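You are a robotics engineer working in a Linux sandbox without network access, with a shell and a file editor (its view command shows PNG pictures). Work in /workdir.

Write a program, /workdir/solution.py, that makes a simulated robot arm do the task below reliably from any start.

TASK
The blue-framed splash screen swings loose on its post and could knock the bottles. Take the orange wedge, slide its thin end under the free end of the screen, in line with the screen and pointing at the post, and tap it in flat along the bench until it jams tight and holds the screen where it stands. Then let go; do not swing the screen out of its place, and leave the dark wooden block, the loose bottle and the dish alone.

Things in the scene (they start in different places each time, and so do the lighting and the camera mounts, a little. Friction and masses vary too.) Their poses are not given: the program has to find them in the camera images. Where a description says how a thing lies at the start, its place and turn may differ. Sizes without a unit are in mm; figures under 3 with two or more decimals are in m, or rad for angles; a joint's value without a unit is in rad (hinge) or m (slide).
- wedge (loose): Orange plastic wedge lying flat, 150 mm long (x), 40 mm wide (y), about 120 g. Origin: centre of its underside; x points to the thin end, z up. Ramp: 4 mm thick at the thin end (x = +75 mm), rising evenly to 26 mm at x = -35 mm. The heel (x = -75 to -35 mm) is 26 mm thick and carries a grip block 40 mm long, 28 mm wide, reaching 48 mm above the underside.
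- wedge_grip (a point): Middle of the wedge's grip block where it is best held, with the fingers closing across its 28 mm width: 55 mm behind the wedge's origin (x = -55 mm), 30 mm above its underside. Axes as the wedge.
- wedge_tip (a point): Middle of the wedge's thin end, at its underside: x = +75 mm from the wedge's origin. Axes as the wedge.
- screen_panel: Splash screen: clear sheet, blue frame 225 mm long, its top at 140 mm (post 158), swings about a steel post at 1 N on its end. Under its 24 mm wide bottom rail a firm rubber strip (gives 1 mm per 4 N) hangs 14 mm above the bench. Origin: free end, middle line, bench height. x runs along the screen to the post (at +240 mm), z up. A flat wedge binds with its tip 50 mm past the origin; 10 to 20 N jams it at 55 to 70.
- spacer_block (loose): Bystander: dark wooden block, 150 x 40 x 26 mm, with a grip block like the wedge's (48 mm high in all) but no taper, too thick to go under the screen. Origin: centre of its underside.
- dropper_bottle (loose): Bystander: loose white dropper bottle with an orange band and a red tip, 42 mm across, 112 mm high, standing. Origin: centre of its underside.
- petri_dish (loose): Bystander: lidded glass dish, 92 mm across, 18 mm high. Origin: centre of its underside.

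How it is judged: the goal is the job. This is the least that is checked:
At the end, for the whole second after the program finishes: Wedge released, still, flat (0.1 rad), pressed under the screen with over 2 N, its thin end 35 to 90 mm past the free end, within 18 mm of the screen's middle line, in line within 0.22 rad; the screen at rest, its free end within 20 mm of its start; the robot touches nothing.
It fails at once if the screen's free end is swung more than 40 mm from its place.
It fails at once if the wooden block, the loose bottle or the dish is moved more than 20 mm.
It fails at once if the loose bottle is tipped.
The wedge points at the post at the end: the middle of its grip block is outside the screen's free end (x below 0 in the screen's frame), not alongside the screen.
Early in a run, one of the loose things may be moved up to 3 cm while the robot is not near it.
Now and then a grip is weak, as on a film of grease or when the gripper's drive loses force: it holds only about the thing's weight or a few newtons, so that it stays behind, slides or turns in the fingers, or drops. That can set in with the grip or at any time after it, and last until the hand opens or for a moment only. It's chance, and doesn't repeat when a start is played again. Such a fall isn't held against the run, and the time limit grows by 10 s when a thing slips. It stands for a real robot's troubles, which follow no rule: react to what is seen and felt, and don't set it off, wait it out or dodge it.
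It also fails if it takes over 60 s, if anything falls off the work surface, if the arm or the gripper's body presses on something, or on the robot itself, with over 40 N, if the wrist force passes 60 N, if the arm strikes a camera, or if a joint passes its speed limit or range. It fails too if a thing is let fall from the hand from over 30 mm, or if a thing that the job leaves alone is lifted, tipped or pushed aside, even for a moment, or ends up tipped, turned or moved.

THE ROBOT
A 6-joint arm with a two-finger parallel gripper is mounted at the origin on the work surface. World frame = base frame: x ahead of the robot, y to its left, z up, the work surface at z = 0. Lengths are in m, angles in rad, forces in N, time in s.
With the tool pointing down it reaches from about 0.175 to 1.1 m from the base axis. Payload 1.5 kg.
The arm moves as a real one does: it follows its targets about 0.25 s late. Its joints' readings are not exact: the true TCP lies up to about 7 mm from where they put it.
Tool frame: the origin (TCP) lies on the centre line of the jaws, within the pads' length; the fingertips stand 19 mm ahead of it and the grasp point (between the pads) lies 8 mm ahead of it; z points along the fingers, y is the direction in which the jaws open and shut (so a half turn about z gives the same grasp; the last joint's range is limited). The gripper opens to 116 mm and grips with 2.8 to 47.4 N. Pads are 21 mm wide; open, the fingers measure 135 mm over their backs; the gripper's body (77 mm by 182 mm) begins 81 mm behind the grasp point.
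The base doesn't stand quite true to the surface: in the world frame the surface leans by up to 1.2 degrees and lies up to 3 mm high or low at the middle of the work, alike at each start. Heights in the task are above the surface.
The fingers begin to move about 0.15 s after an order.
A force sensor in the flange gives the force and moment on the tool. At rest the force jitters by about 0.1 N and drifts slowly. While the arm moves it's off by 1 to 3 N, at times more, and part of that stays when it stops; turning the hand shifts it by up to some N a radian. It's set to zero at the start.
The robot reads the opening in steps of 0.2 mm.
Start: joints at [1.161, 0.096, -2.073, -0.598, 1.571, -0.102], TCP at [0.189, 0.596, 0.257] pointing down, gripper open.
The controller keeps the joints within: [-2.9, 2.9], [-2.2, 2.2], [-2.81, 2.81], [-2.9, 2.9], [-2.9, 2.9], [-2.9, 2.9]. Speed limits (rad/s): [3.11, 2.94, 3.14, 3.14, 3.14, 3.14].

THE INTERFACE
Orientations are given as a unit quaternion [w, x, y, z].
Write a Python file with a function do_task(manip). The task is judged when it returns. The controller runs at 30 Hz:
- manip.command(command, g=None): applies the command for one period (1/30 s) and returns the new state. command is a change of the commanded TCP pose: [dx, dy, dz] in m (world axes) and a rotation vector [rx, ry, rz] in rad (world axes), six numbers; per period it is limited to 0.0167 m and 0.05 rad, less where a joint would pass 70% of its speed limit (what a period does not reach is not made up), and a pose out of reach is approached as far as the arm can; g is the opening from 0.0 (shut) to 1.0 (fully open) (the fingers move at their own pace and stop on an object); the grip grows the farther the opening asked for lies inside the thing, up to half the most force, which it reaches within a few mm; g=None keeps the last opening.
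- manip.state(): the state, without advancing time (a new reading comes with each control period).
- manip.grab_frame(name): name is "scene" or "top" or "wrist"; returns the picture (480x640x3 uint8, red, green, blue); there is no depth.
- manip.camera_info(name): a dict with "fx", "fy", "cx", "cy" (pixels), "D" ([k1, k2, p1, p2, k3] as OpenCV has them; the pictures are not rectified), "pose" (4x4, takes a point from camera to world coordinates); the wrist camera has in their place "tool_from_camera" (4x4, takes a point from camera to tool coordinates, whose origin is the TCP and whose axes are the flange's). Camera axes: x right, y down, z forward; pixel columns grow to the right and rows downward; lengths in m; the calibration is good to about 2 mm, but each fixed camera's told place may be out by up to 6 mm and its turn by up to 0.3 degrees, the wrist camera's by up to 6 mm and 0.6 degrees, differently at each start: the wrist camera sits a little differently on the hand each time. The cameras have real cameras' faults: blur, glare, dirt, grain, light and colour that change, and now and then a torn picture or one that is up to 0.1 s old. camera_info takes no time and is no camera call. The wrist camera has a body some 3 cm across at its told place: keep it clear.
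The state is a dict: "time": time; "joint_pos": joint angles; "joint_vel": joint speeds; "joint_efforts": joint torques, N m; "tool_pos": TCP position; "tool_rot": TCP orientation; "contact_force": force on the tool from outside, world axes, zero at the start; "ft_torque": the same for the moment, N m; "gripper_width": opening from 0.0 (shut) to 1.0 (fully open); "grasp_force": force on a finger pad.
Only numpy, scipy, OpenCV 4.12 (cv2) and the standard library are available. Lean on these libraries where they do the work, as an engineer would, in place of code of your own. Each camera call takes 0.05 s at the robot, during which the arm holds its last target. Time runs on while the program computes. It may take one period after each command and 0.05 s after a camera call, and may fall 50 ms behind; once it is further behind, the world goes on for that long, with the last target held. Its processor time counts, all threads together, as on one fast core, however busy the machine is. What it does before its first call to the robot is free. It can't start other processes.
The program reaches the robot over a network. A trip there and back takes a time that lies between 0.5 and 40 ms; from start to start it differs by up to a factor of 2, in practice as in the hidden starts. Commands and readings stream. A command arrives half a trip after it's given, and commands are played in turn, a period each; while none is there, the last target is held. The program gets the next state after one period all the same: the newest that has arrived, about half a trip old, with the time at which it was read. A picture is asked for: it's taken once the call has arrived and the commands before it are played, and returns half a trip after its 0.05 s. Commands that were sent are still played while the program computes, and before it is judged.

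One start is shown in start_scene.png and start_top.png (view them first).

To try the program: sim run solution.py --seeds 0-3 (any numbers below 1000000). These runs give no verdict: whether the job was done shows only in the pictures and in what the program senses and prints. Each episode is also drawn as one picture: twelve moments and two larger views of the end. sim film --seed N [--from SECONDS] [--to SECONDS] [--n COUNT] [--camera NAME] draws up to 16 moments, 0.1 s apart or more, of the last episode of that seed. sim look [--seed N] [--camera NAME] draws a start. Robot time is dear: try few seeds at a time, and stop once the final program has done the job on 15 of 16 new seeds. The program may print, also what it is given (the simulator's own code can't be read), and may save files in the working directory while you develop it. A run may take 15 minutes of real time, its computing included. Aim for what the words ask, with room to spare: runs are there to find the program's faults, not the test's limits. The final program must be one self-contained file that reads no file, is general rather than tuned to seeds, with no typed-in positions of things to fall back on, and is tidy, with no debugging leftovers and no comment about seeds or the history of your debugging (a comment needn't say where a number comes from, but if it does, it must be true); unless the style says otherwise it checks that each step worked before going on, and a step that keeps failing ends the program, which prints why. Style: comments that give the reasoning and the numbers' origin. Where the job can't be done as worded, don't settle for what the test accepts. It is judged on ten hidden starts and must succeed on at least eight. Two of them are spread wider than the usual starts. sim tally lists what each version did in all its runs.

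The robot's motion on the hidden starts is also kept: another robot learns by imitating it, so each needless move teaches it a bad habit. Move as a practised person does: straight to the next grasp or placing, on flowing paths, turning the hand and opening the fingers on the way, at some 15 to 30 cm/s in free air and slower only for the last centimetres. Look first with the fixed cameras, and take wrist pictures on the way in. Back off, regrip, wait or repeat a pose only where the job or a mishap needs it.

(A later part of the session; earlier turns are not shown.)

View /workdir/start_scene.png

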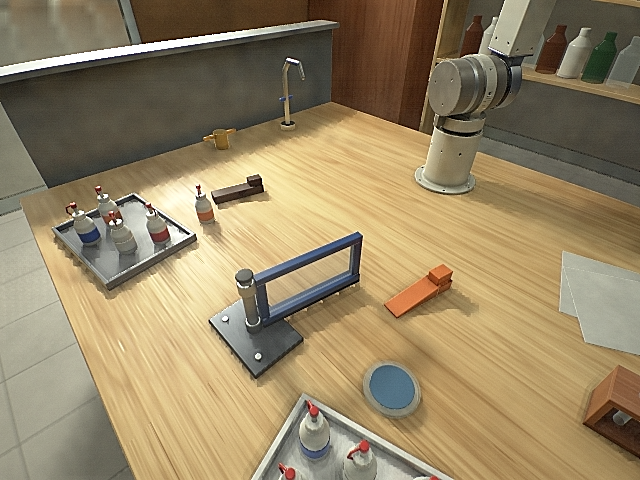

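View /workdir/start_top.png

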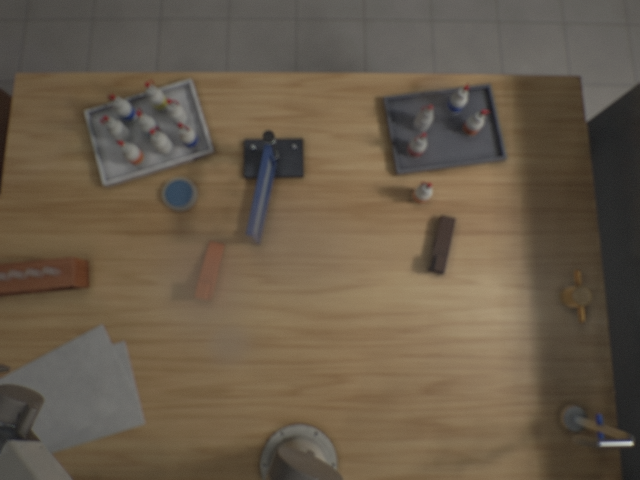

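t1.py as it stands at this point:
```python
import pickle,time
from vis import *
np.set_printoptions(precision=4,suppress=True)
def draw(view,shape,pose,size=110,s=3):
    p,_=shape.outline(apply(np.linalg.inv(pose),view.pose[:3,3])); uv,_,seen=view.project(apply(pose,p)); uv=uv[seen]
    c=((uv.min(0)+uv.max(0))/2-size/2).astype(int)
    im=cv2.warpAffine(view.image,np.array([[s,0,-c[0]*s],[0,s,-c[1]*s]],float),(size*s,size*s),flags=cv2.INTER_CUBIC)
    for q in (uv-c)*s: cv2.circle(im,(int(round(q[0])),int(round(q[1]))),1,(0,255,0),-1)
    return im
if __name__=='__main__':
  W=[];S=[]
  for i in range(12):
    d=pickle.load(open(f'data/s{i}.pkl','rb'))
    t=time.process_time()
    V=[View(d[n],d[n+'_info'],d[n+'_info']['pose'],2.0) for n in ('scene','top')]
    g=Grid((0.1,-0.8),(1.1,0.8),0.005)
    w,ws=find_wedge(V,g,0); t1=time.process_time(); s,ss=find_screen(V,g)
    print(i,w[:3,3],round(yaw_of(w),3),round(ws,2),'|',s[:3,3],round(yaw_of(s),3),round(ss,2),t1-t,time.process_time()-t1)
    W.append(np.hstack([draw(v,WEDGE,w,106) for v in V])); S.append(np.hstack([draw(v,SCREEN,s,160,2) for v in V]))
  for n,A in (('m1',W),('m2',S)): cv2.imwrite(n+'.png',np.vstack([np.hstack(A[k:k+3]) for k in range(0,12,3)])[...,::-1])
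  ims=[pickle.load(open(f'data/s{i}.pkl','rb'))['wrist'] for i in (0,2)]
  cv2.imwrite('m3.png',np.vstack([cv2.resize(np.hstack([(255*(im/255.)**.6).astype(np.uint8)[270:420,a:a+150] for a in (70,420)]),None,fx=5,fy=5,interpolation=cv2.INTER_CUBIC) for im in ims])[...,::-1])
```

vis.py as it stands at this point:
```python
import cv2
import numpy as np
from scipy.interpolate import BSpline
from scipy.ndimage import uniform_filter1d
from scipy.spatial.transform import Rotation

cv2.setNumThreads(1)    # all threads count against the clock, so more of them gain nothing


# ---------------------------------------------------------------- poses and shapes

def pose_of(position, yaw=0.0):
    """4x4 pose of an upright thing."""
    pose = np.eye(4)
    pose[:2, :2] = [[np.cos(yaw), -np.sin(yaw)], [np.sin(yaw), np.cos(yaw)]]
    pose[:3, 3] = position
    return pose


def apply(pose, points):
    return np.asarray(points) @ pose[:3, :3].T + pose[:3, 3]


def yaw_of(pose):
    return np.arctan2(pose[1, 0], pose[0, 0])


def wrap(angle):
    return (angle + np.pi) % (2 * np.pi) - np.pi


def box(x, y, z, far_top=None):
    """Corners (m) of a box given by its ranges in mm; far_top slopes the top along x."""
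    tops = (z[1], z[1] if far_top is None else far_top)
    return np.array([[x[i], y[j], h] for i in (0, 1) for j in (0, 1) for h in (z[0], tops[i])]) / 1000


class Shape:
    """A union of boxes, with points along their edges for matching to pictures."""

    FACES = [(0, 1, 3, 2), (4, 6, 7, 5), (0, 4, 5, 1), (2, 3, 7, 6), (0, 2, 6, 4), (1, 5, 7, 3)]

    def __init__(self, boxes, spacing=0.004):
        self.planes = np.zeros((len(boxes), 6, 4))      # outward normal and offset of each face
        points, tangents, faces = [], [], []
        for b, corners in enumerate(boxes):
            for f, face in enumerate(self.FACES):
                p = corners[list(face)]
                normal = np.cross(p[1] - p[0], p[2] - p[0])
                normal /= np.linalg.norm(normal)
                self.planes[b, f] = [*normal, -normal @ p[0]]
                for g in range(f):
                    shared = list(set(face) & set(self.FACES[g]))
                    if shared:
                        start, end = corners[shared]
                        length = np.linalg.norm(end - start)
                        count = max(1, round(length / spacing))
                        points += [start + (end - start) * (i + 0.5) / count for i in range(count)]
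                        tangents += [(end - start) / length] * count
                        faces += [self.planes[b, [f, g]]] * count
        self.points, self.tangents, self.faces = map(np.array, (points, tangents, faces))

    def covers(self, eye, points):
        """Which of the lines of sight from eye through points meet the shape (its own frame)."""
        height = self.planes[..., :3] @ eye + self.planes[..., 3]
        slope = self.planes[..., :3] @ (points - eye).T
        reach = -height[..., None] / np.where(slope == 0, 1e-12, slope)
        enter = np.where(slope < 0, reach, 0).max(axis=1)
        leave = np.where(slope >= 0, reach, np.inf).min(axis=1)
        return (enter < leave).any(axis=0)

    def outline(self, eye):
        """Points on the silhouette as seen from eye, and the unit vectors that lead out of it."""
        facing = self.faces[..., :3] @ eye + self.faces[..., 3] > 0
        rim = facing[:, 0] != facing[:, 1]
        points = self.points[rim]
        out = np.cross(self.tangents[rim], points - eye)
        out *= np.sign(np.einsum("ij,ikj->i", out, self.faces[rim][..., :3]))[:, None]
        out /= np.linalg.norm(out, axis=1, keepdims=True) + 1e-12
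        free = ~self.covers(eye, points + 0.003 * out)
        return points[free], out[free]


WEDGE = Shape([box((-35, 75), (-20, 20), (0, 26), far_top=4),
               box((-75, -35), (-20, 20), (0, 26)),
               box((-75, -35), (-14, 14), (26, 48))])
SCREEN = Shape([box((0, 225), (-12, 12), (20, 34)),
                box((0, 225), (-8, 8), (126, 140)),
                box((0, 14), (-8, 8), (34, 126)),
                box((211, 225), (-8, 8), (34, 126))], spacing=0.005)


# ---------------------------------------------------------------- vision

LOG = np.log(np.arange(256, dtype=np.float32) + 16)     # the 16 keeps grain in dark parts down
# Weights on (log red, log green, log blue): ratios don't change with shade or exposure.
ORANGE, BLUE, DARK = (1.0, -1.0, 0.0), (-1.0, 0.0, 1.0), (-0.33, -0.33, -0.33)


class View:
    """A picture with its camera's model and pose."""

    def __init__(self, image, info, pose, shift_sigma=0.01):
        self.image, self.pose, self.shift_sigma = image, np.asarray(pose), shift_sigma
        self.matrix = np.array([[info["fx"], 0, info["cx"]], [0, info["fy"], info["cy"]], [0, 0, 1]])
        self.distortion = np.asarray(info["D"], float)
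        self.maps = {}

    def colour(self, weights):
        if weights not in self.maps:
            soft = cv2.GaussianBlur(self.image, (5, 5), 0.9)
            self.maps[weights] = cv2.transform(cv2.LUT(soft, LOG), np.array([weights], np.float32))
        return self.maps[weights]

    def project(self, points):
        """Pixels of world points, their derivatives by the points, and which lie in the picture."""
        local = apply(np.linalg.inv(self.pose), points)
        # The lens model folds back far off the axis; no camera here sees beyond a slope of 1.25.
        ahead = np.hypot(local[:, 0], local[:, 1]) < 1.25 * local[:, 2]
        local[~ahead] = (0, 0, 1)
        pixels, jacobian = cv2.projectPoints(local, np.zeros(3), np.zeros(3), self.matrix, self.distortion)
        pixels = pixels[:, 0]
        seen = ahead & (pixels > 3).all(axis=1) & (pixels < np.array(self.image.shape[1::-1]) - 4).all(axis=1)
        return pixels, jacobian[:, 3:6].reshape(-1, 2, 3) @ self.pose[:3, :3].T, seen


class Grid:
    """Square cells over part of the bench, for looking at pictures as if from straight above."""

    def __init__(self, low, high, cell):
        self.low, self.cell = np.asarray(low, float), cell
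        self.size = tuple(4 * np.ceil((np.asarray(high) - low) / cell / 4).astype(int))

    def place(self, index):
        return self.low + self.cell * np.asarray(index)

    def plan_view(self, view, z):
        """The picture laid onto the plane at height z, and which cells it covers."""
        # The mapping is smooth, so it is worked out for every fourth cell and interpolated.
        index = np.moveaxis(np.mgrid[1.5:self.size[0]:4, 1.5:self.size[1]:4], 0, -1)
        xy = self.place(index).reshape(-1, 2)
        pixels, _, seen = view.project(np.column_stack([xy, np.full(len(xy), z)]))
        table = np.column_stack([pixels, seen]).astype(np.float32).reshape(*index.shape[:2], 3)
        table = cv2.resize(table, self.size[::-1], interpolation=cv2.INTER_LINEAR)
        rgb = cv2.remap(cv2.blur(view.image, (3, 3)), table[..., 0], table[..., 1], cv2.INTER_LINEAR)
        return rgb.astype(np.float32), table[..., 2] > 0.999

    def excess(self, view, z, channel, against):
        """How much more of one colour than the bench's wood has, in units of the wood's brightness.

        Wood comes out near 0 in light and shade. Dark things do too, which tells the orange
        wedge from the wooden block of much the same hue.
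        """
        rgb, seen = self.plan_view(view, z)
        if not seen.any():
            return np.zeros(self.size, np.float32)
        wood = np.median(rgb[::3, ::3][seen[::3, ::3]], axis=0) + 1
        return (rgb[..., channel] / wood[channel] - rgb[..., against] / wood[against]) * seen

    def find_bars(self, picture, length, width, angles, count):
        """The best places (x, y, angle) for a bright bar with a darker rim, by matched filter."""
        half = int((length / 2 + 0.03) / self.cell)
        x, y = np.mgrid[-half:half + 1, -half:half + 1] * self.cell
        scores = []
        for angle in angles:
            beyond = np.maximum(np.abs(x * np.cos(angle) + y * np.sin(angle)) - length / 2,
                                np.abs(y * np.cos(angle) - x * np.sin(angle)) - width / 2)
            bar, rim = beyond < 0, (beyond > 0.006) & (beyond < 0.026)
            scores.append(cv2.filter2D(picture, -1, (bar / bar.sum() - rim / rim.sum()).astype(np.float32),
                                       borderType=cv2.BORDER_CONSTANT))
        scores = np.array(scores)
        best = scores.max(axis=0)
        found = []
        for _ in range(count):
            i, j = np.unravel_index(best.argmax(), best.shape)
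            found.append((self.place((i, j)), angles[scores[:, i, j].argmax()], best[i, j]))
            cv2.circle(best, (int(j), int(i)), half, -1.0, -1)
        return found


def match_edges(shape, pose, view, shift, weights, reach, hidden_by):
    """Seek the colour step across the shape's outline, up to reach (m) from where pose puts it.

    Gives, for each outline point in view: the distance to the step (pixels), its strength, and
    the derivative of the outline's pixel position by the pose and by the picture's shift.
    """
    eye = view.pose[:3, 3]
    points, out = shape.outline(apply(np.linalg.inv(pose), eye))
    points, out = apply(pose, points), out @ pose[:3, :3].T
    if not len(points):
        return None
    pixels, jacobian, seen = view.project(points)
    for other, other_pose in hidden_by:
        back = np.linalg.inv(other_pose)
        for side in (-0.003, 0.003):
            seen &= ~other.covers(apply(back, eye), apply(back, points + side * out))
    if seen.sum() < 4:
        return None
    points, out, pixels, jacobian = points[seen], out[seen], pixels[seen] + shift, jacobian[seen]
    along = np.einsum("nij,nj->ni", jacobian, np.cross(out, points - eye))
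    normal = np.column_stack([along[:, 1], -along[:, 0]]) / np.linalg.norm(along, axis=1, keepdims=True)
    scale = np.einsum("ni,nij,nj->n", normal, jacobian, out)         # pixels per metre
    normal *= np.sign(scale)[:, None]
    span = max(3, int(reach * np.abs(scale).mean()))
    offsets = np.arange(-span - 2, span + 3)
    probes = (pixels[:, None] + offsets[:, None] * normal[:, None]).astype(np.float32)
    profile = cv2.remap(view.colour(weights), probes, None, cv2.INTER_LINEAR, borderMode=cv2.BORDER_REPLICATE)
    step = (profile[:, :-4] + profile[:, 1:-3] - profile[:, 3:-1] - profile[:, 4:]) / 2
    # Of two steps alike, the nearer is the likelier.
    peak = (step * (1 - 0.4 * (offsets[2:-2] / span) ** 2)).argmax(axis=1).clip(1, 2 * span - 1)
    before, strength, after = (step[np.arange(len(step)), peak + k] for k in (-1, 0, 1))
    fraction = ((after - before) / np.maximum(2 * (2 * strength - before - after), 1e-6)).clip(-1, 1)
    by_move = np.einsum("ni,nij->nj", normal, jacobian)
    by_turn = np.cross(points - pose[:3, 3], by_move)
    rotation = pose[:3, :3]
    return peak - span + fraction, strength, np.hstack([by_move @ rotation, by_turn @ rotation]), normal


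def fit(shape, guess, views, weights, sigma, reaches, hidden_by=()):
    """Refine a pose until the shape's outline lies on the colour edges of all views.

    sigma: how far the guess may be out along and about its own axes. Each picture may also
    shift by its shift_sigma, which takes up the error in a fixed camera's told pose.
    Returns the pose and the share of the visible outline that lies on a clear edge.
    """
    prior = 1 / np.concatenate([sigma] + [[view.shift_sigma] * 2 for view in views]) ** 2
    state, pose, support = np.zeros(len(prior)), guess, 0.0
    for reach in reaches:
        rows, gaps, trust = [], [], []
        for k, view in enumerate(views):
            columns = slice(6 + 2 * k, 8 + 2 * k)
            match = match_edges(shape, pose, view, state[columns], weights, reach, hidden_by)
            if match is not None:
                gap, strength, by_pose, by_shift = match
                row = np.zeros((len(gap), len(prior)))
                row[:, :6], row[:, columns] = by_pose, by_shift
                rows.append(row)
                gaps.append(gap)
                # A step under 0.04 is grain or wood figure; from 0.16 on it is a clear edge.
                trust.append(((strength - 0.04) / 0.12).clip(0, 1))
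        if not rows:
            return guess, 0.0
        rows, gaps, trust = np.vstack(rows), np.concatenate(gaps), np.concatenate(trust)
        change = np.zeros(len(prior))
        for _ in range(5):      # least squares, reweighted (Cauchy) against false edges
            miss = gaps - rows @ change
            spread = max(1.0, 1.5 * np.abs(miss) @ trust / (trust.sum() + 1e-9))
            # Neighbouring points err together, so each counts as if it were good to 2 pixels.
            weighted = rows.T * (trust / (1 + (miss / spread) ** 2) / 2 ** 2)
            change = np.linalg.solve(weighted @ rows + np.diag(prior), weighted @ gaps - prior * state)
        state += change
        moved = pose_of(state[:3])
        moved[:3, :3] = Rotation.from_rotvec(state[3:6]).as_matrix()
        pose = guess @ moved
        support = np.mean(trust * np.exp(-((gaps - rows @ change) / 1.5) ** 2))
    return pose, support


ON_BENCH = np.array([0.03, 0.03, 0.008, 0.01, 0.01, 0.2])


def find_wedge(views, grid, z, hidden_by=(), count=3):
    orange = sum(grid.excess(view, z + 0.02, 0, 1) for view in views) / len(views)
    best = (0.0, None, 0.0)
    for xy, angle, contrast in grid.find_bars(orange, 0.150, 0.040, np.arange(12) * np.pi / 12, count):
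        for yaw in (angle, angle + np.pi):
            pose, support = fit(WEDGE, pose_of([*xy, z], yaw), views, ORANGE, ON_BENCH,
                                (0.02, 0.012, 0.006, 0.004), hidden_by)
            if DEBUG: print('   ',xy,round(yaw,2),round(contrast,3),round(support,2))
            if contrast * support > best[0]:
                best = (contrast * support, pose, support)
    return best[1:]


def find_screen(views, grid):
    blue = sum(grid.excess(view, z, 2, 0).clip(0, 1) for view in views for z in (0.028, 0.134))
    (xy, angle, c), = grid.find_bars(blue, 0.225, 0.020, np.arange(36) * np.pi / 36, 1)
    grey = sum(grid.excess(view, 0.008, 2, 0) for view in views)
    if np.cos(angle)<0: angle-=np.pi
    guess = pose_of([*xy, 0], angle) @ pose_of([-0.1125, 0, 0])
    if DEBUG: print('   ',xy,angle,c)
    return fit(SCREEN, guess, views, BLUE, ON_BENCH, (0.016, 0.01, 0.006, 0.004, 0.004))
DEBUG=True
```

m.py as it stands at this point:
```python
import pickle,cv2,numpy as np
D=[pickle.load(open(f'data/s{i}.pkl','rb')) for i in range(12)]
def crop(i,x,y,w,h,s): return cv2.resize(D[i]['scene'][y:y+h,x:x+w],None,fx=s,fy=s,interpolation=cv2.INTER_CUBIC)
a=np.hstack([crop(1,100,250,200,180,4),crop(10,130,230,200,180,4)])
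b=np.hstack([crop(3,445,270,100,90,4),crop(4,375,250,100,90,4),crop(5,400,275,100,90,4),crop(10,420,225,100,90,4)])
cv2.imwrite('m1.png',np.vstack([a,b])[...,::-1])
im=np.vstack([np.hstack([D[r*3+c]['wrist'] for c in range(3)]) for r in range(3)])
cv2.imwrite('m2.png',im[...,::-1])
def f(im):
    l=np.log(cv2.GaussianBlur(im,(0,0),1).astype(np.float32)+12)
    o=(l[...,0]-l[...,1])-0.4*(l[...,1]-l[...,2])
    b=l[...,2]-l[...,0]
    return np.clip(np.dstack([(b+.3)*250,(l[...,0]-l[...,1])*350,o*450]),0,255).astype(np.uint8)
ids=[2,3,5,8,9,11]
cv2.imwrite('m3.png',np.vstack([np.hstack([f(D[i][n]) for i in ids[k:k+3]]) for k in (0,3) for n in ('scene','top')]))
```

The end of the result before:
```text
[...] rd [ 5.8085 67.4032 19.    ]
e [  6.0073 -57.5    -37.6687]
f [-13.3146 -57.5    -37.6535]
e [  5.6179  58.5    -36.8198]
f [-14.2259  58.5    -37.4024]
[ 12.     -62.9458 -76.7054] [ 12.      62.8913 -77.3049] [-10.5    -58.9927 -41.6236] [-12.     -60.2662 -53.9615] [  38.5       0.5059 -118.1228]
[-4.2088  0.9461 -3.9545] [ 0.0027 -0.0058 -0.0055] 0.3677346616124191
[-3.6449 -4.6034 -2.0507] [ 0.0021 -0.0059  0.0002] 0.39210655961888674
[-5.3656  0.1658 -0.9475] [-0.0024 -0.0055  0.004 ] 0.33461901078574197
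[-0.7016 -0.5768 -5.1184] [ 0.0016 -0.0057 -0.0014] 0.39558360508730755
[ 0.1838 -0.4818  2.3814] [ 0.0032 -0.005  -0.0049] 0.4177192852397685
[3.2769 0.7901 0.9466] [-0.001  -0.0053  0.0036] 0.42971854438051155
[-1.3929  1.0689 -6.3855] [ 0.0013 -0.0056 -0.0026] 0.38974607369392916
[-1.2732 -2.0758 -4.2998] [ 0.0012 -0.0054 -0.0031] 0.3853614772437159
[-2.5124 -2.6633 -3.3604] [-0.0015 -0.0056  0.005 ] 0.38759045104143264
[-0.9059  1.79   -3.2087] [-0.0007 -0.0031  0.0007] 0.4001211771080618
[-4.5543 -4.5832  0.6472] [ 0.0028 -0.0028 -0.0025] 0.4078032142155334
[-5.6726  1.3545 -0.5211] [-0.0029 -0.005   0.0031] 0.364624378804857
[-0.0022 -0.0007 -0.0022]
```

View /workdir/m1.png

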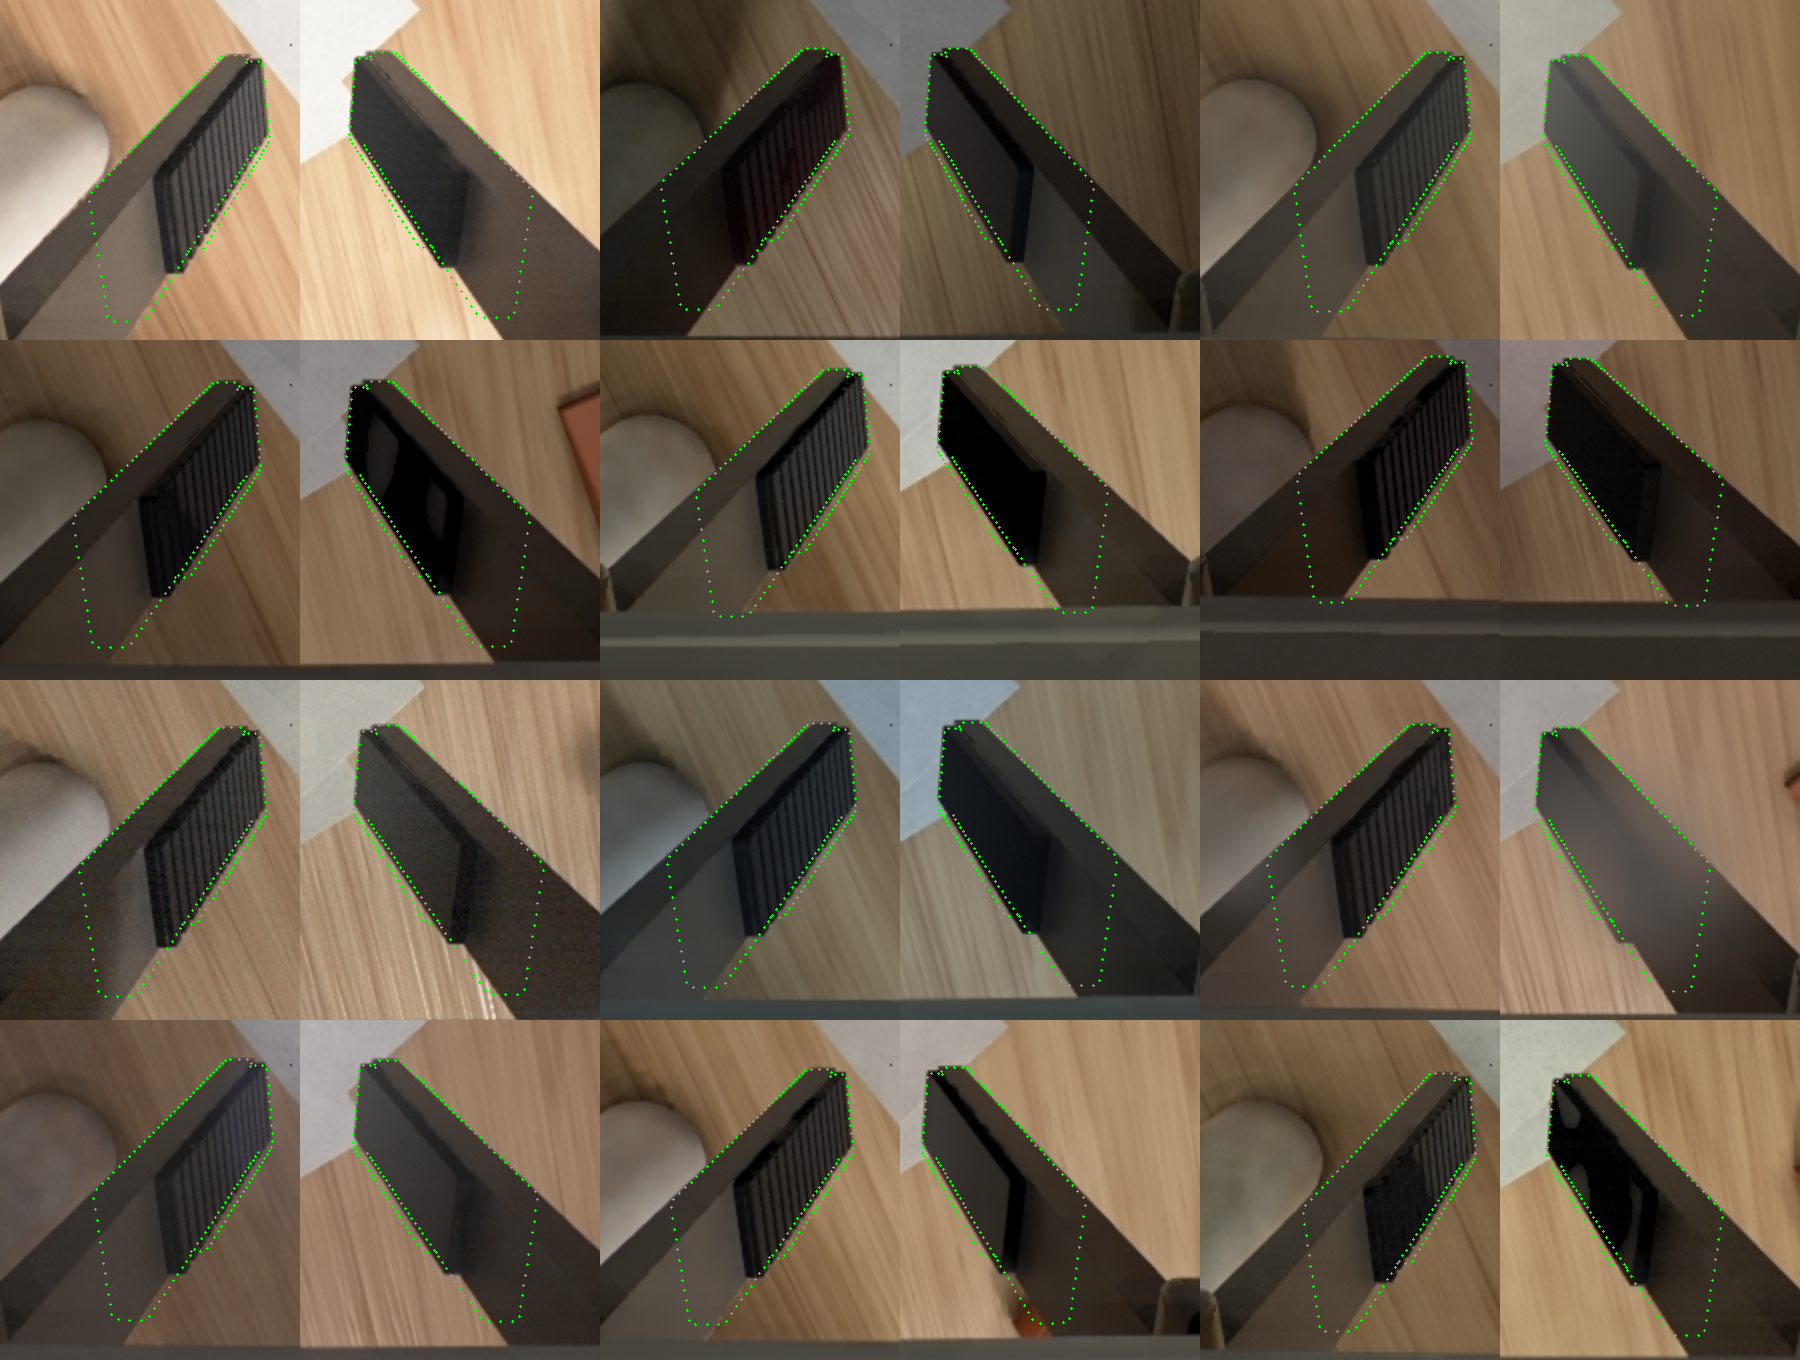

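```bash
cd /workdir; python3 - <<'E'
s=open('vis.py').read()
s=s[:s.index('ON_BENCH =')]
s=s.replace("free = ~self.covers(eye, points + 0.003 * out)","free = ~self.covers(eye, points + 0.0005 * out)")
s=s.replace('''

# ---------------------------------------------------------------- vision
''','''

def finger_boxes(side, half_opening):
    """Pad and finger in the hand frame. Sizes not in the data sheet are from wrist pictures."""
    return [box((-w, w), sorted(side * (half_opening + np.array(y))), (-19, top))
            for w, y, top in ((9.5, (0, 3), 37), (10.5, (3, 9.5), 80))]


FINGERS = {side: Shape(finger_boxes(side, 0), spacing=1) for side in (-1, 1)}
OPEN_FINGERS = Shape(finger_boxes(-1, 58) + finger_boxes(1, 58), spacing=0.002)
HOUSING = Shape([box((-42, 42), (-91, 91), (112, 150))], spacing=1)     # hides the picture's foot


# ---------------------------------------------------------------- vision
''')
open('base.py','w').write(s)
E
cat > rest.py <<'E'
# How far a guess may be out along and about its own axes (m, rad).
ON_BENCH = np.array([0.03, 0.03, 0.008, 0.01, 0.01, 0.2])       # lying flat, roughly located
IN_HAND = np.array([0.01, 0.003, 0.004, 0.01, 0.1, 0.1])        # may slide or pivot between the pads


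def find_wedge(views, grid, z, candidates, hidden_by=()):
    """Pose of the wedge lying at about height z within the grid, or None."""
    orange = sum(grid.excess(view, z + 0.02, 0, 1) for view in views) / len(views)
    best_score, best = 0.0, None
    for xy, angle, contrast in grid.find_bars(orange, 0.150, 0.040, 12, candidates):
        for yaw in (angle, angle + np.pi):      # the outline tells the heel from the thin end
            pose, support = fit(WEDGE, pose_of([*xy, z], yaw), views, ORANGE, ON_BENCH,
                                (0.02, 0.012, 0.006, 0.003), hidden_by)
            score = contrast * support * redness(pose, views)
            log('   cand', xy, round(yaw, 2), round(contrast, 3), round(support, 2), round(redness(pose, views), 2))
            if support > MIN_SUPPORT and score > max(best_score, 0.02):
                best_score, best = score, pose
    return best


def redness(pose, views):
    """1 if the thing at pose is as bright in red as the wood beside it (the wedge), 0 if dark (the block)."""
    x = np.linspace(-0.065, 0.065, 14)
    on = np.column_stack([x, 0 * x, np.interp(x, (-0.036, -0.035, 0.075), (0.048, 0.026, 0.004))])
    beside = np.array([(along, y, 0) for along in x for y in (-0.06, 0.06)])
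    ratios = []
    for view in views:
        pixels, _, seen = view.project(apply(pose, np.vstack([on, beside])))
        red = view.image[(*pixels.astype(int).clip(0, (639, 479)).T[::-1], 0)] + 1.0
        parts = red[:14][seen[:14]], red[14:][seen[14:]]
        if all(map(len, parts)):
            ratios.append(np.median(parts[0]) / np.median(parts[1]))
    return np.interp(np.mean(ratios), (0.55, 0.85), (0, 1)) if ratios else 0.0


def find_screen(views, grid):
    """Pose of the screen, or None. Its two rails are one blue bar when each is laid at its height."""
    blue = sum(grid.excess(view, z, 2, 0).clip(0, 1) for view in views for z in (0.028, 0.134))
    (xy, angle, _), = grid.find_bars(blue, 0.225, 0.020, 24, 1)
    ends = [pose_of([*xy, 0], yaw) @ pose_of([-0.1125, 0, 0]) for yaw in (angle, angle + np.pi)]
    # The post's end is the one with the grey foot plate on both sides of it.
    grey = sum(grid.excess(view, 0.008, 2, 0).clip(0, 0.2) for view in views)
    plate = [(x, y, 0) for x in np.linspace(0.21, 0.27, 7) for y in (-0.05, -0.04, -0.03, 0.03, 0.04, 0.05)]
    log('   plate', [grid.read(grey, apply(pose, plate)).mean() for pose in ends])
    guess = max(ends, key=lambda pose: grid.read(grey, apply(pose, plate)).mean())
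    pose, support = fit(SCREEN, guess, views, BLUE, ON_BENCH, (0.02, 0.012, 0.006, 0.004, 0.004))
    log('   screen', support)
    return pose if support > MIN_SUPPORT else None


def clearance_map(views, grid, screen, wedge):
    """For each cell, the distance to the nearest thing that the carried wedge must go round.

    A thing stands where both cameras see, at one height, something unlike the wood around it:
    whiter or bluer at 60 mm (bottles), or far darker at 30 mm (the block).
    """
    pale = dark = True
    for view in views:
        for z in (0.06, 0.03):
            rgb, seen = grid.plan_view(view, z)
            wood = cv2.medianBlur(rgb[::2, ::2].astype(np.uint8), 25)
            ratio = rgb / (cv2.resize(wood, grid.size[::-1]) + 1.0)
            if z > 0.05:
                pale = pale & seen & (ratio[..., 2] - ratio[..., 0] > 0.15)
            else:
                dark = dark & seen & (ratio[..., 0] < 0.6)
    taken = cv2.morphologyEx((pale | dark).astype(np.uint8), cv2.MORPH_OPEN, np.ones((3, 3), np.uint8))
    for pose, ends, width, value in ((wedge, (-0.075, 0.075), 0.08, 0), (screen, (0.01, 0.24), 0.024, 1)):
        cells = grid.index(apply(pose, [(x, 0, 0) for x in ends]))[:, ::-1]
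        cv2.line(taken, cells[0].tolist(), cells[1].tolist(), value, round(width / grid.cell))
    return cv2.distanceTransform(1 - taken, cv2.DIST_L2, 5) * grid.cell


# ---------------------------------------------------------------- motion
# A hand pose is (x, y, z, yaw): the TCP, fingers straight down, the wrist camera on the yaw side.

PERIOD = 1 / 30
MAX_OPENING = 0.116
UPRIGHT = np.diag([1.0, -1.0, -1.0, 1.0])       # tool frame <-> hand frame (z up, like the wedge's)
CRUISE, ACCELERATION = 0.28, 0.6                # m/s, m/s2
TURN_RATE = 1.15        # rad/s: with the base's share, under the 2.2 rad/s the last joint is given
WRIST_RANGE = 2.86      # just inside the last joint's 2.9


def curve(controls):
    """A smooth path from the first to the last hand pose, drawn towards those between."""
    degree = min(2, len(controls) - 1)
    knots = np.r_[[0] * degree, np.linspace(0, 1, len(controls) - degree + 1), [1] * degree]
    return BSpline(knots, np.array(controls), degree)(np.linspace(0, 1, 150))


def strides(path):
    """Lengths of a path's pieces, a turn counting as the distance covered in the same time."""
    steps = np.diff(path, axis=0)
    return np.maximum(np.linalg.norm(steps[:, :3], axis=1), np.abs(steps[:, 3]) * CRUISE / TURN_RATE) + 1e-9


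def timed(path, top=CRUISE, first=0.0, last=0.0, creep=(0.0, 0.0)):
    """The path as one pose per period. creep = (length, speed) slows its last stretch."""
    lengths = strides(path)
    done = np.r_[0, np.cumsum(lengths)]
    left = done[-1] - done
    heading = np.diff(path[:, :3], axis=0) / lengths[:, None]
    bend = np.r_[0, np.linalg.norm(np.diff(heading, axis=0), axis=1) / lengths[1:], 0]
    square = np.minimum(top ** 2, 1.5 * ACCELERATION / (bend + 1e-6))
    if creep[0]:
        square[left < creep[0]] = np.minimum(square[left < creep[0]], creep[1] ** 2)
    square[0], square[-1] = first ** 2, last ** 2
    # v^2 may change by 2*a per metre, both when speeding up and when slowing down.
    gain = 2 * ACCELERATION * done
    square = np.minimum(np.minimum.accumulate(square - gain) + gain,
                        np.minimum.accumulate((square + gain)[::-1])[::-1] - gain)
    speed = np.sqrt(square.clip(0)) + 1e-4
    times = np.r_[0, np.cumsum(2 * lengths / (speed[1:] + speed[:-1]))]
    ticks = np.linspace(0, times[-1], max(1, round(times[-1] / PERIOD)) + 1)[1:]
    return np.column_stack([np.interp(ticks, times, column) for column in path.T])


def raised(hand, height):
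    return hand + (0, 0, height, 0)


class Arm:
    """Keeps the commanded hand pose, and gives the robot's readings in the hand frame."""

    def __init__(self, manip):
        self.manip, self.state = manip, manip.state()
        frame, joints = self.frame(), self.state["joint_pos"]
        x, y = frame[:2, 3]
        # With the hand pointing down, yaw = first joint - last joint, and the TCP lies a fixed
        # distance beside the arm's plane.
        self.sidestep = y * np.cos(joints[0]) - x * np.sin(joints[0])
        yaw = joints[0] - joints[5]
        self.target = np.r_[frame[:3, 3], yaw + wrap(yaw_of(frame) - yaw)]
        self.rotation = Rotation.from_matrix(frame[:3, :3])
        self.velocity = np.zeros(4)
        self.mount = UPRIGHT @ manip.camera_info("wrist")["tool_from_camera"]

    def frame(self):
        frame = pose_of(self.state["tool_pos"])
        frame[:3, :3] = Rotation.from_quat(self.state["tool_rot"], scalar_first=True).as_matrix()
        return frame @ UPRIGHT

    def opening(self):
        return self.state["gripper_width"] * MAX_OPENING

    def force(self):
        return np.asarray(self.state["contact_force"])

    def base_angle(self, position):
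        return np.arctan2(position[1], position[0]) - np.arcsin(self.sidestep / np.hypot(*position[:2]))

    def hand_at(self, position, yaw):
        """The hand pose nearest to the given one that the last joint allows."""
        base = self.base_angle(position)
        return np.r_[position, base + wrap(yaw - base).clip(-WRIST_RANGE, WRIST_RANGE)]

    def step(self, target=None, opening=None):
        target = (self.target if target is None else target).copy()
        base = self.base_angle(target)
        target[3] = target[3].clip(base - WRIST_RANGE, base + WRIST_RANGE)
        # The controller drops what exceeds its limits, so never ask for more.
        move = target - self.target
        move /= max(1, np.linalg.norm(move[:3]) / 0.016, abs(move[3]) / 0.048)
        self.target, self.velocity = self.target + move, move / PERIOD
        rotation = Rotation.from_euler("z", self.target[3])
        turn, self.rotation = (rotation * self.rotation.inv()).as_rotvec(), rotation
        self.state = self.manip.command([*move[:3], *turn], None if opening is None else opening / MAX_OPENING)

    def route(self, *controls, **pace):
        """Poses, one per period, that lead on from the present motion through the controls."""
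        speed = np.linalg.norm(self.velocity[:3])
        lead = [self.target + 0.12 * self.velocity] if speed > 0.02 else []
        return timed(curve([self.target, *lead, *controls]), first=speed, **pace)

    def follow(self, poses, opening=None, until=lambda: False):
        """Step through the poses; True if until() ended it early."""
        for pose in poses:
            self.step(pose, opening)
            if until():
                return True
        return False

    def hold(self, seconds, opening=None, until=lambda: False):
        return self.follow([self.target] * round(seconds / PERIOD), opening, until)

    def fixed_views(self):
        # 2 pixels: the usual error of a told camera pose (up to 6 mm and 0.3 degrees).
        infos = {name: self.manip.camera_info(name) for name in ("scene", "top")}
        return [View(self.manip.grab_frame(name), info, info["pose"], 2.0) for name, info in infos.items()]

    def wrist_view(self):
        """A wrist picture, the hand's frame when it was taken, and the hand's parts that hide things."""
        image = self.manip.grab_frame("wrist")
        self.state = self.manip.state()
        frame = self.frame()
        parts = [(shape, frame @ pose_of([0, side * self.opening() / 2, 0])) for side, shape in FINGERS.items()]
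        return View(image, self.manip.camera_info("wrist"), frame @ self.mount), frame, parts + [(HOUSING, frame)]

    def calibrate_mount(self):
        """Correct the wrist camera's told pose (up to 6 mm out) by where it sees the open fingers."""
        view, frame, parts = self.wrist_view()
        seen, support = fit(OPEN_FINGERS, frame, [view], DARK, np.array([0.004] * 3 + [0.002, 0.002, 0.006]),
                            (0.01, 0.006, 0.003, 0.002), parts[-1:])
        error = np.linalg.inv(frame) @ seen
        log('mount', error[:3, 3] * 1000, support)
        if support > MIN_SUPPORT and np.linalg.norm(error[:3, 3]) < 0.012:
            self.mount = np.linalg.inv(error) @ self.mount

MIN_SUPPORT = 0.35
def log(*a): print(*a)
E
python3 - <<'E'
s=open('/workdir/base.py').read()
s=s.replace('''    def plan_view(''','''    def index(self, points):
        return ((points[..., :2] - self.low) / self.cell).round().astype(int).clip(0, np.array(self.size) - 1)

    def read(self, picture, points):
        index = self.index(points)
        return picture[index[..., 0], index[..., 1]]

    def plan_view(''')
s=s.replace('''width, angles, count):
        """The best places (x, y, angle) for''','''width, turns, count):
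        """The best places (xy, angle, contrast) for''').replace("        scores = []\n","        angles, scores = np.arange(turns) * np.pi / turns, []\n")
open('/workdir/base.py','w').write(s)
E
cat base.py rest.py > vis.py
cat > t3.py <<'E'
from t1 import *
from vis import *
M=[]
for i in range(12):
    d=pickle.load(open(f'data/s{i}.pkl','rb'))
    class Mn:
        def state(s): return d['state']
        def camera_info(s,n): return d[n+'_info']
        def grab_frame(s,n): return d[n]
    a=Arm(Mn()); t=time.process_time(); a.calibrate_mount(); V=a.fixed_views()
    g=Grid((0.1,-0.8),(1.1,0.8),0.005)
    w=find_wedge(V,g,0,3); s=find_screen(V,g); c=clearance_map(V,g,s,w); print(i,time.process_time()-t,a.sidestep,a.target)
    im=g.plan_view(V[1],0.03)[0].astype(np.uint8); im[c==0]=(0,255,0); M.append(cv2.resize(im[::-1,::-1],None,fx=2,fy=2))
cv2.imwrite('m1.png',np.vstack([np.hstack(M[k:k+3]) for k in range(0,12,3)])[...,::-1])
E
OMP_NUM_THREADS=1 python3 t3.py
```

View /workdir/m1.png

```text
mount [-2.8066 -0.9377  3.8715] 0.8001126103504599
   cand [0.53 0.41] 2.88 0.212 0.74 1.0
   cand [0.53 0.41] 6.02 0.212 0.48 1.0
   cand [ 0.95  -0.215] 0.0 0.119 0.23 0.35
   cand [ 0.95  -0.215] 3.14 0.119 0.21 0.35
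   cand [ 0.85 -0.25] 1.57 0.116 0.11 0.93
   cand [ 0.85 -0.25] 4.71 0.116 0.13 0.0
   plate [np.float32(0.346848), np.float32(0.10918132)]
   screen 0.7372994363457644
0 0.31410484400000005 0.06392123857146992 [0.1892 0.5952 0.2567 1.263 ]
mount [-2.0588  4.7699  3.1525] 0.8071621153086612
   cand [ 0.425 -0.39 ] 0.79 0.217 0.74 1.0
   cand [ 0.425 -0.39 ] 3.93 0.217 0.57 1.0
   cand [ 0.87  -0.435] 2.62 0.086 0.15 1.0
   cand [ 0.87  -0.435] 5.76 0.086 0.13 1.0
   cand [ 0.36  -0.475] 1.05 0.08 0.19 1.0
   cand [ 0.36  -0.475] 4.19 0.08 0.4 1.0
   plate [np.float32(0.38672093), np.float32(0.07833234)]
   screen 0.7513224462994575
1 0.33922904 0.06392140845165434 [0.1892 0.5952 0.2567 1.263 ]
mount [-4.0715 -0.2449  1.0252] 0.7896448821939058
   cand [ 0.475 -0.305] 0.52 0.153 0.62 1.0
   cand [ 0.475 -0.305] 3.67 0.153 0.53 1.0
   cand [ 1.   -0.13] 1.57 0.108 0.22 1.0
   cand [ 1.   -0.13] 4.71 0.108 0.28 1.0
   cand [ 1.005 -0.235] 1.57 0.1 0.23 1.0
   cand [ 1.005 -0.235] 4.71 0.1 0.24 1.0
   plate [np.float32(0.33400846), np.float32(0.06684884)]
   screen 0.7398154951199603
2 0.3497580469999999 0.06392075417340642 [0.1892 0.5952 0.2567 1.263 ]
mount [0.7881 0.5943 5.0625] 0.8081003787574257
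   cand [0.435 0.36 ] 1.57 0.22 0.92 1.0
   cand [0.435 0.36 ] 4.71 0.22 0.63 0.83
   cand [ 0.485 -0.325] 0.0 0.157 0.64 0.16
   cand [ 0.485 -0.325] 3.14 0.157 0.57 0.15
   cand [ 0.86 -0.25] 1.57 0.094 0.23 1.0
   cand [ 0.86 -0.25] 4.71 0.094 0.19 1.0
   plate [np.float32(0.054323584), np.float32(0.32048517)]
   screen 0.7183144382079505
3 0.358464425 0.06392221783448826 [0.1892 0.5952 0.2567 1.263 ]
mount [ 1.7728  0.4684 -1.7297] 0.7883941814504339
   cand [0.47 0.26] 1.57 0.276 0.94 1.0
   cand [0.47 0.26] 4.71 0.276 0.64 1.0
   cand [ 0.995 -0.17 ] 1.57 0.125 0.21 1.0
   cand [ 0.995 -0.17 ] 4.71 0.125 0.26 1.0
   cand [ 0.995 -0.29 ] 1.57 0.123 0.25 1.0
   cand [ 0.995 -0.29 ] 4.71 0.123 0.26 1.0
   plate [np.float32(0.3579432), np.float32(0.062720634)]
   screen 0.7832966098600658
4 0.29541313199999975 0.06392153389757754 [0.1892 0.5952 0.2567 1.263 ]
mount [ 4.7724 -0.758  -0.1697] 0.840845142000166
   cand [0.475 0.285] 1.05 0.359 0.67 1.0
   cand [0.475 0.285] 4.19 0.359 0.92 1.0
   cand [0.79 0.1 ] 2.88 0.093 0.36 1.0
   cand [0.79 0.1 ] 6.02 0.093 0.4 1.0
   cand [ 0.86 -0.43] 2.62 0.084 0.13 1.0
   cand [ 0.86 -0.43] 5.76 0.084 0.21 1.0
   plate [np.float32(0.06030849), np.float32(0.31473383)]
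   screen 0.6809200663186684
5 0.21999053800000024 0.06392164813774995 [0.1892 0.5952 0.2567 1.263 ]
mount [ 0.0376 -1.0449  6.3815] 0.8227680572048085
   cand [ 0.42  -0.245] 0.52 0.241 0.59 1.0
   cand [ 0.42  -0.245] 3.67 0.241 0.81 1.0
   cand [ 0.87  -0.275] 2.88 0.094 0.14 1.0
   cand [ 0.87  -0.275] 6.02 0.094 0.19 1.0
   cand [ 0.875 -0.415] 2.09 0.087 0.09 0.76
   cand [ 0.875 -0.415] 5.24 0.087 0.16 1.0
   plate [np.float32(0.3378632), np.float32(0.083826475)]
   screen 0.7011924974017841
6 0.21517876700000027 0.06392055431895882 [0.1892 0.5952 0.2567 1.263 ]
mount [0.1339 2.1061 3.8654] 0.8005207103447776
   cand [ 0.455 -0.44 ] 2.09 0.208 0.8 1.0
   cand [ 0.455 -0.44 ] 5.24 0.208 0.63 1.0
   cand [ 1.    -0.285] 1.57 0.141 0.32 1.0
   cand [ 1.    -0.285] 4.71 0.141 0.26 1.0
   cand [ 1.    -0.175] 1.57 0.123 0.28 1.0
   cand [ 1.    -0.175] 4.71 0.123 0.25 1.0
   plate [np.float32(0.08336714), np.float32(0.3569466)]
   screen 0.7876144421196732
7 0.2829835310000002 0.06392153874543668 [0.1892 0.5952 0.2567 1.263 ]
mount [-1.1274  2.6477  3.3641] 0.8194425633844064
   cand [0.47 0.35] 2.09 0.189 0.83 1.0
   cand [0.47 0.35] 5.24 0.189 0.52 1.0
   cand [ 0.835 -0.395] 1.57 0.115 0.16 0.6
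   cand [ 0.835 -0.395] 4.71 0.115 0.18 0.13
   cand [0.615 0.165] 0.26 0.092 0.37 0.33
   cand [0.615 0.165] 3.4 0.092 0.4 0.33
   plate [np.float32(0.28794387), np.float32(0.061379336)]
   screen 0.635635389842326
8 0.3262288360000003 0.06392195083755814 [0.1892 0.5952 0.2567 1.263 ]
mount [ 0.5224 -1.7872  3.3204] 0.8840194783767007
   cand [ 0.39 -0.39] 2.09 0.252 0.67 1.0
   cand [ 0.39 -0.39] 5.24 0.252 0.57 1.0
   cand [ 1.   -0.42] 1.57 0.118 0.33 1.0
   cand [ 1.   -0.42] 4.71 0.118 0.33 1.0
   cand [ 1.    -0.295] 1.57 0.105 0.24 1.0
   cand [ 1.    -0.295] 4.71 0.105 0.35 1.0
   plate [np.float32(0.36798114), np.float32(0.13178642)]
   screen 0.7129863189572192
9 0.32240428900000007 0.06392058434171188 [0.1892 0.5952 0.2567 1.263 ]
mount [-2.9926  4.6013 -0.6136] 0.8434368043551322
   cand [0.365 0.27 ] 2.36 0.279 0.58 1.0
   cand [0.365 0.27 ] 5.5 0.279 0.91 1.0
   cand [ 1.    -0.125] 1.57 0.1 0.23 1.0
   cand [ 1.    -0.125] 4.71 0.1 0.22 1.0
   cand [0.995 0.025] 1.57 0.098 0.18 1.0
   cand [0.995 0.025] 4.71 0.098 0.21 1.0
   plate [np.float32(0.38151863), np.float32(0.058653574)]
   screen 0.7792428070785947
10 0.31670146600000004 0.06392170609536404 [0.1892 0.5952 0.2567 1.263 ]
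mount [-4.243  -1.4277  0.4092] 0.8038011397797258
   cand [0.445 0.315] 1.83 0.247 0.6 1.0
   cand [0.445 0.315] 4.97 0.247 0.82 1.0
   cand [ 1.    -0.385] 1.57 0.09 0.23 1.0
   cand [ 1.    -0.385] 4.71 0.09 0.25 1.0
   cand [0.71  0.305] 1.83 0.088 0.22 1.0
   cand [0.71  0.305] 4.97 0.088 0.23 1.0
   plate [np.float32(0.04451537), np.float32(0.37728685)]
   screen 0.7763413105012851
11 0.311247217 0.0639217209818694 [0.1892 0.5952 0.2567 1.263 ]
```

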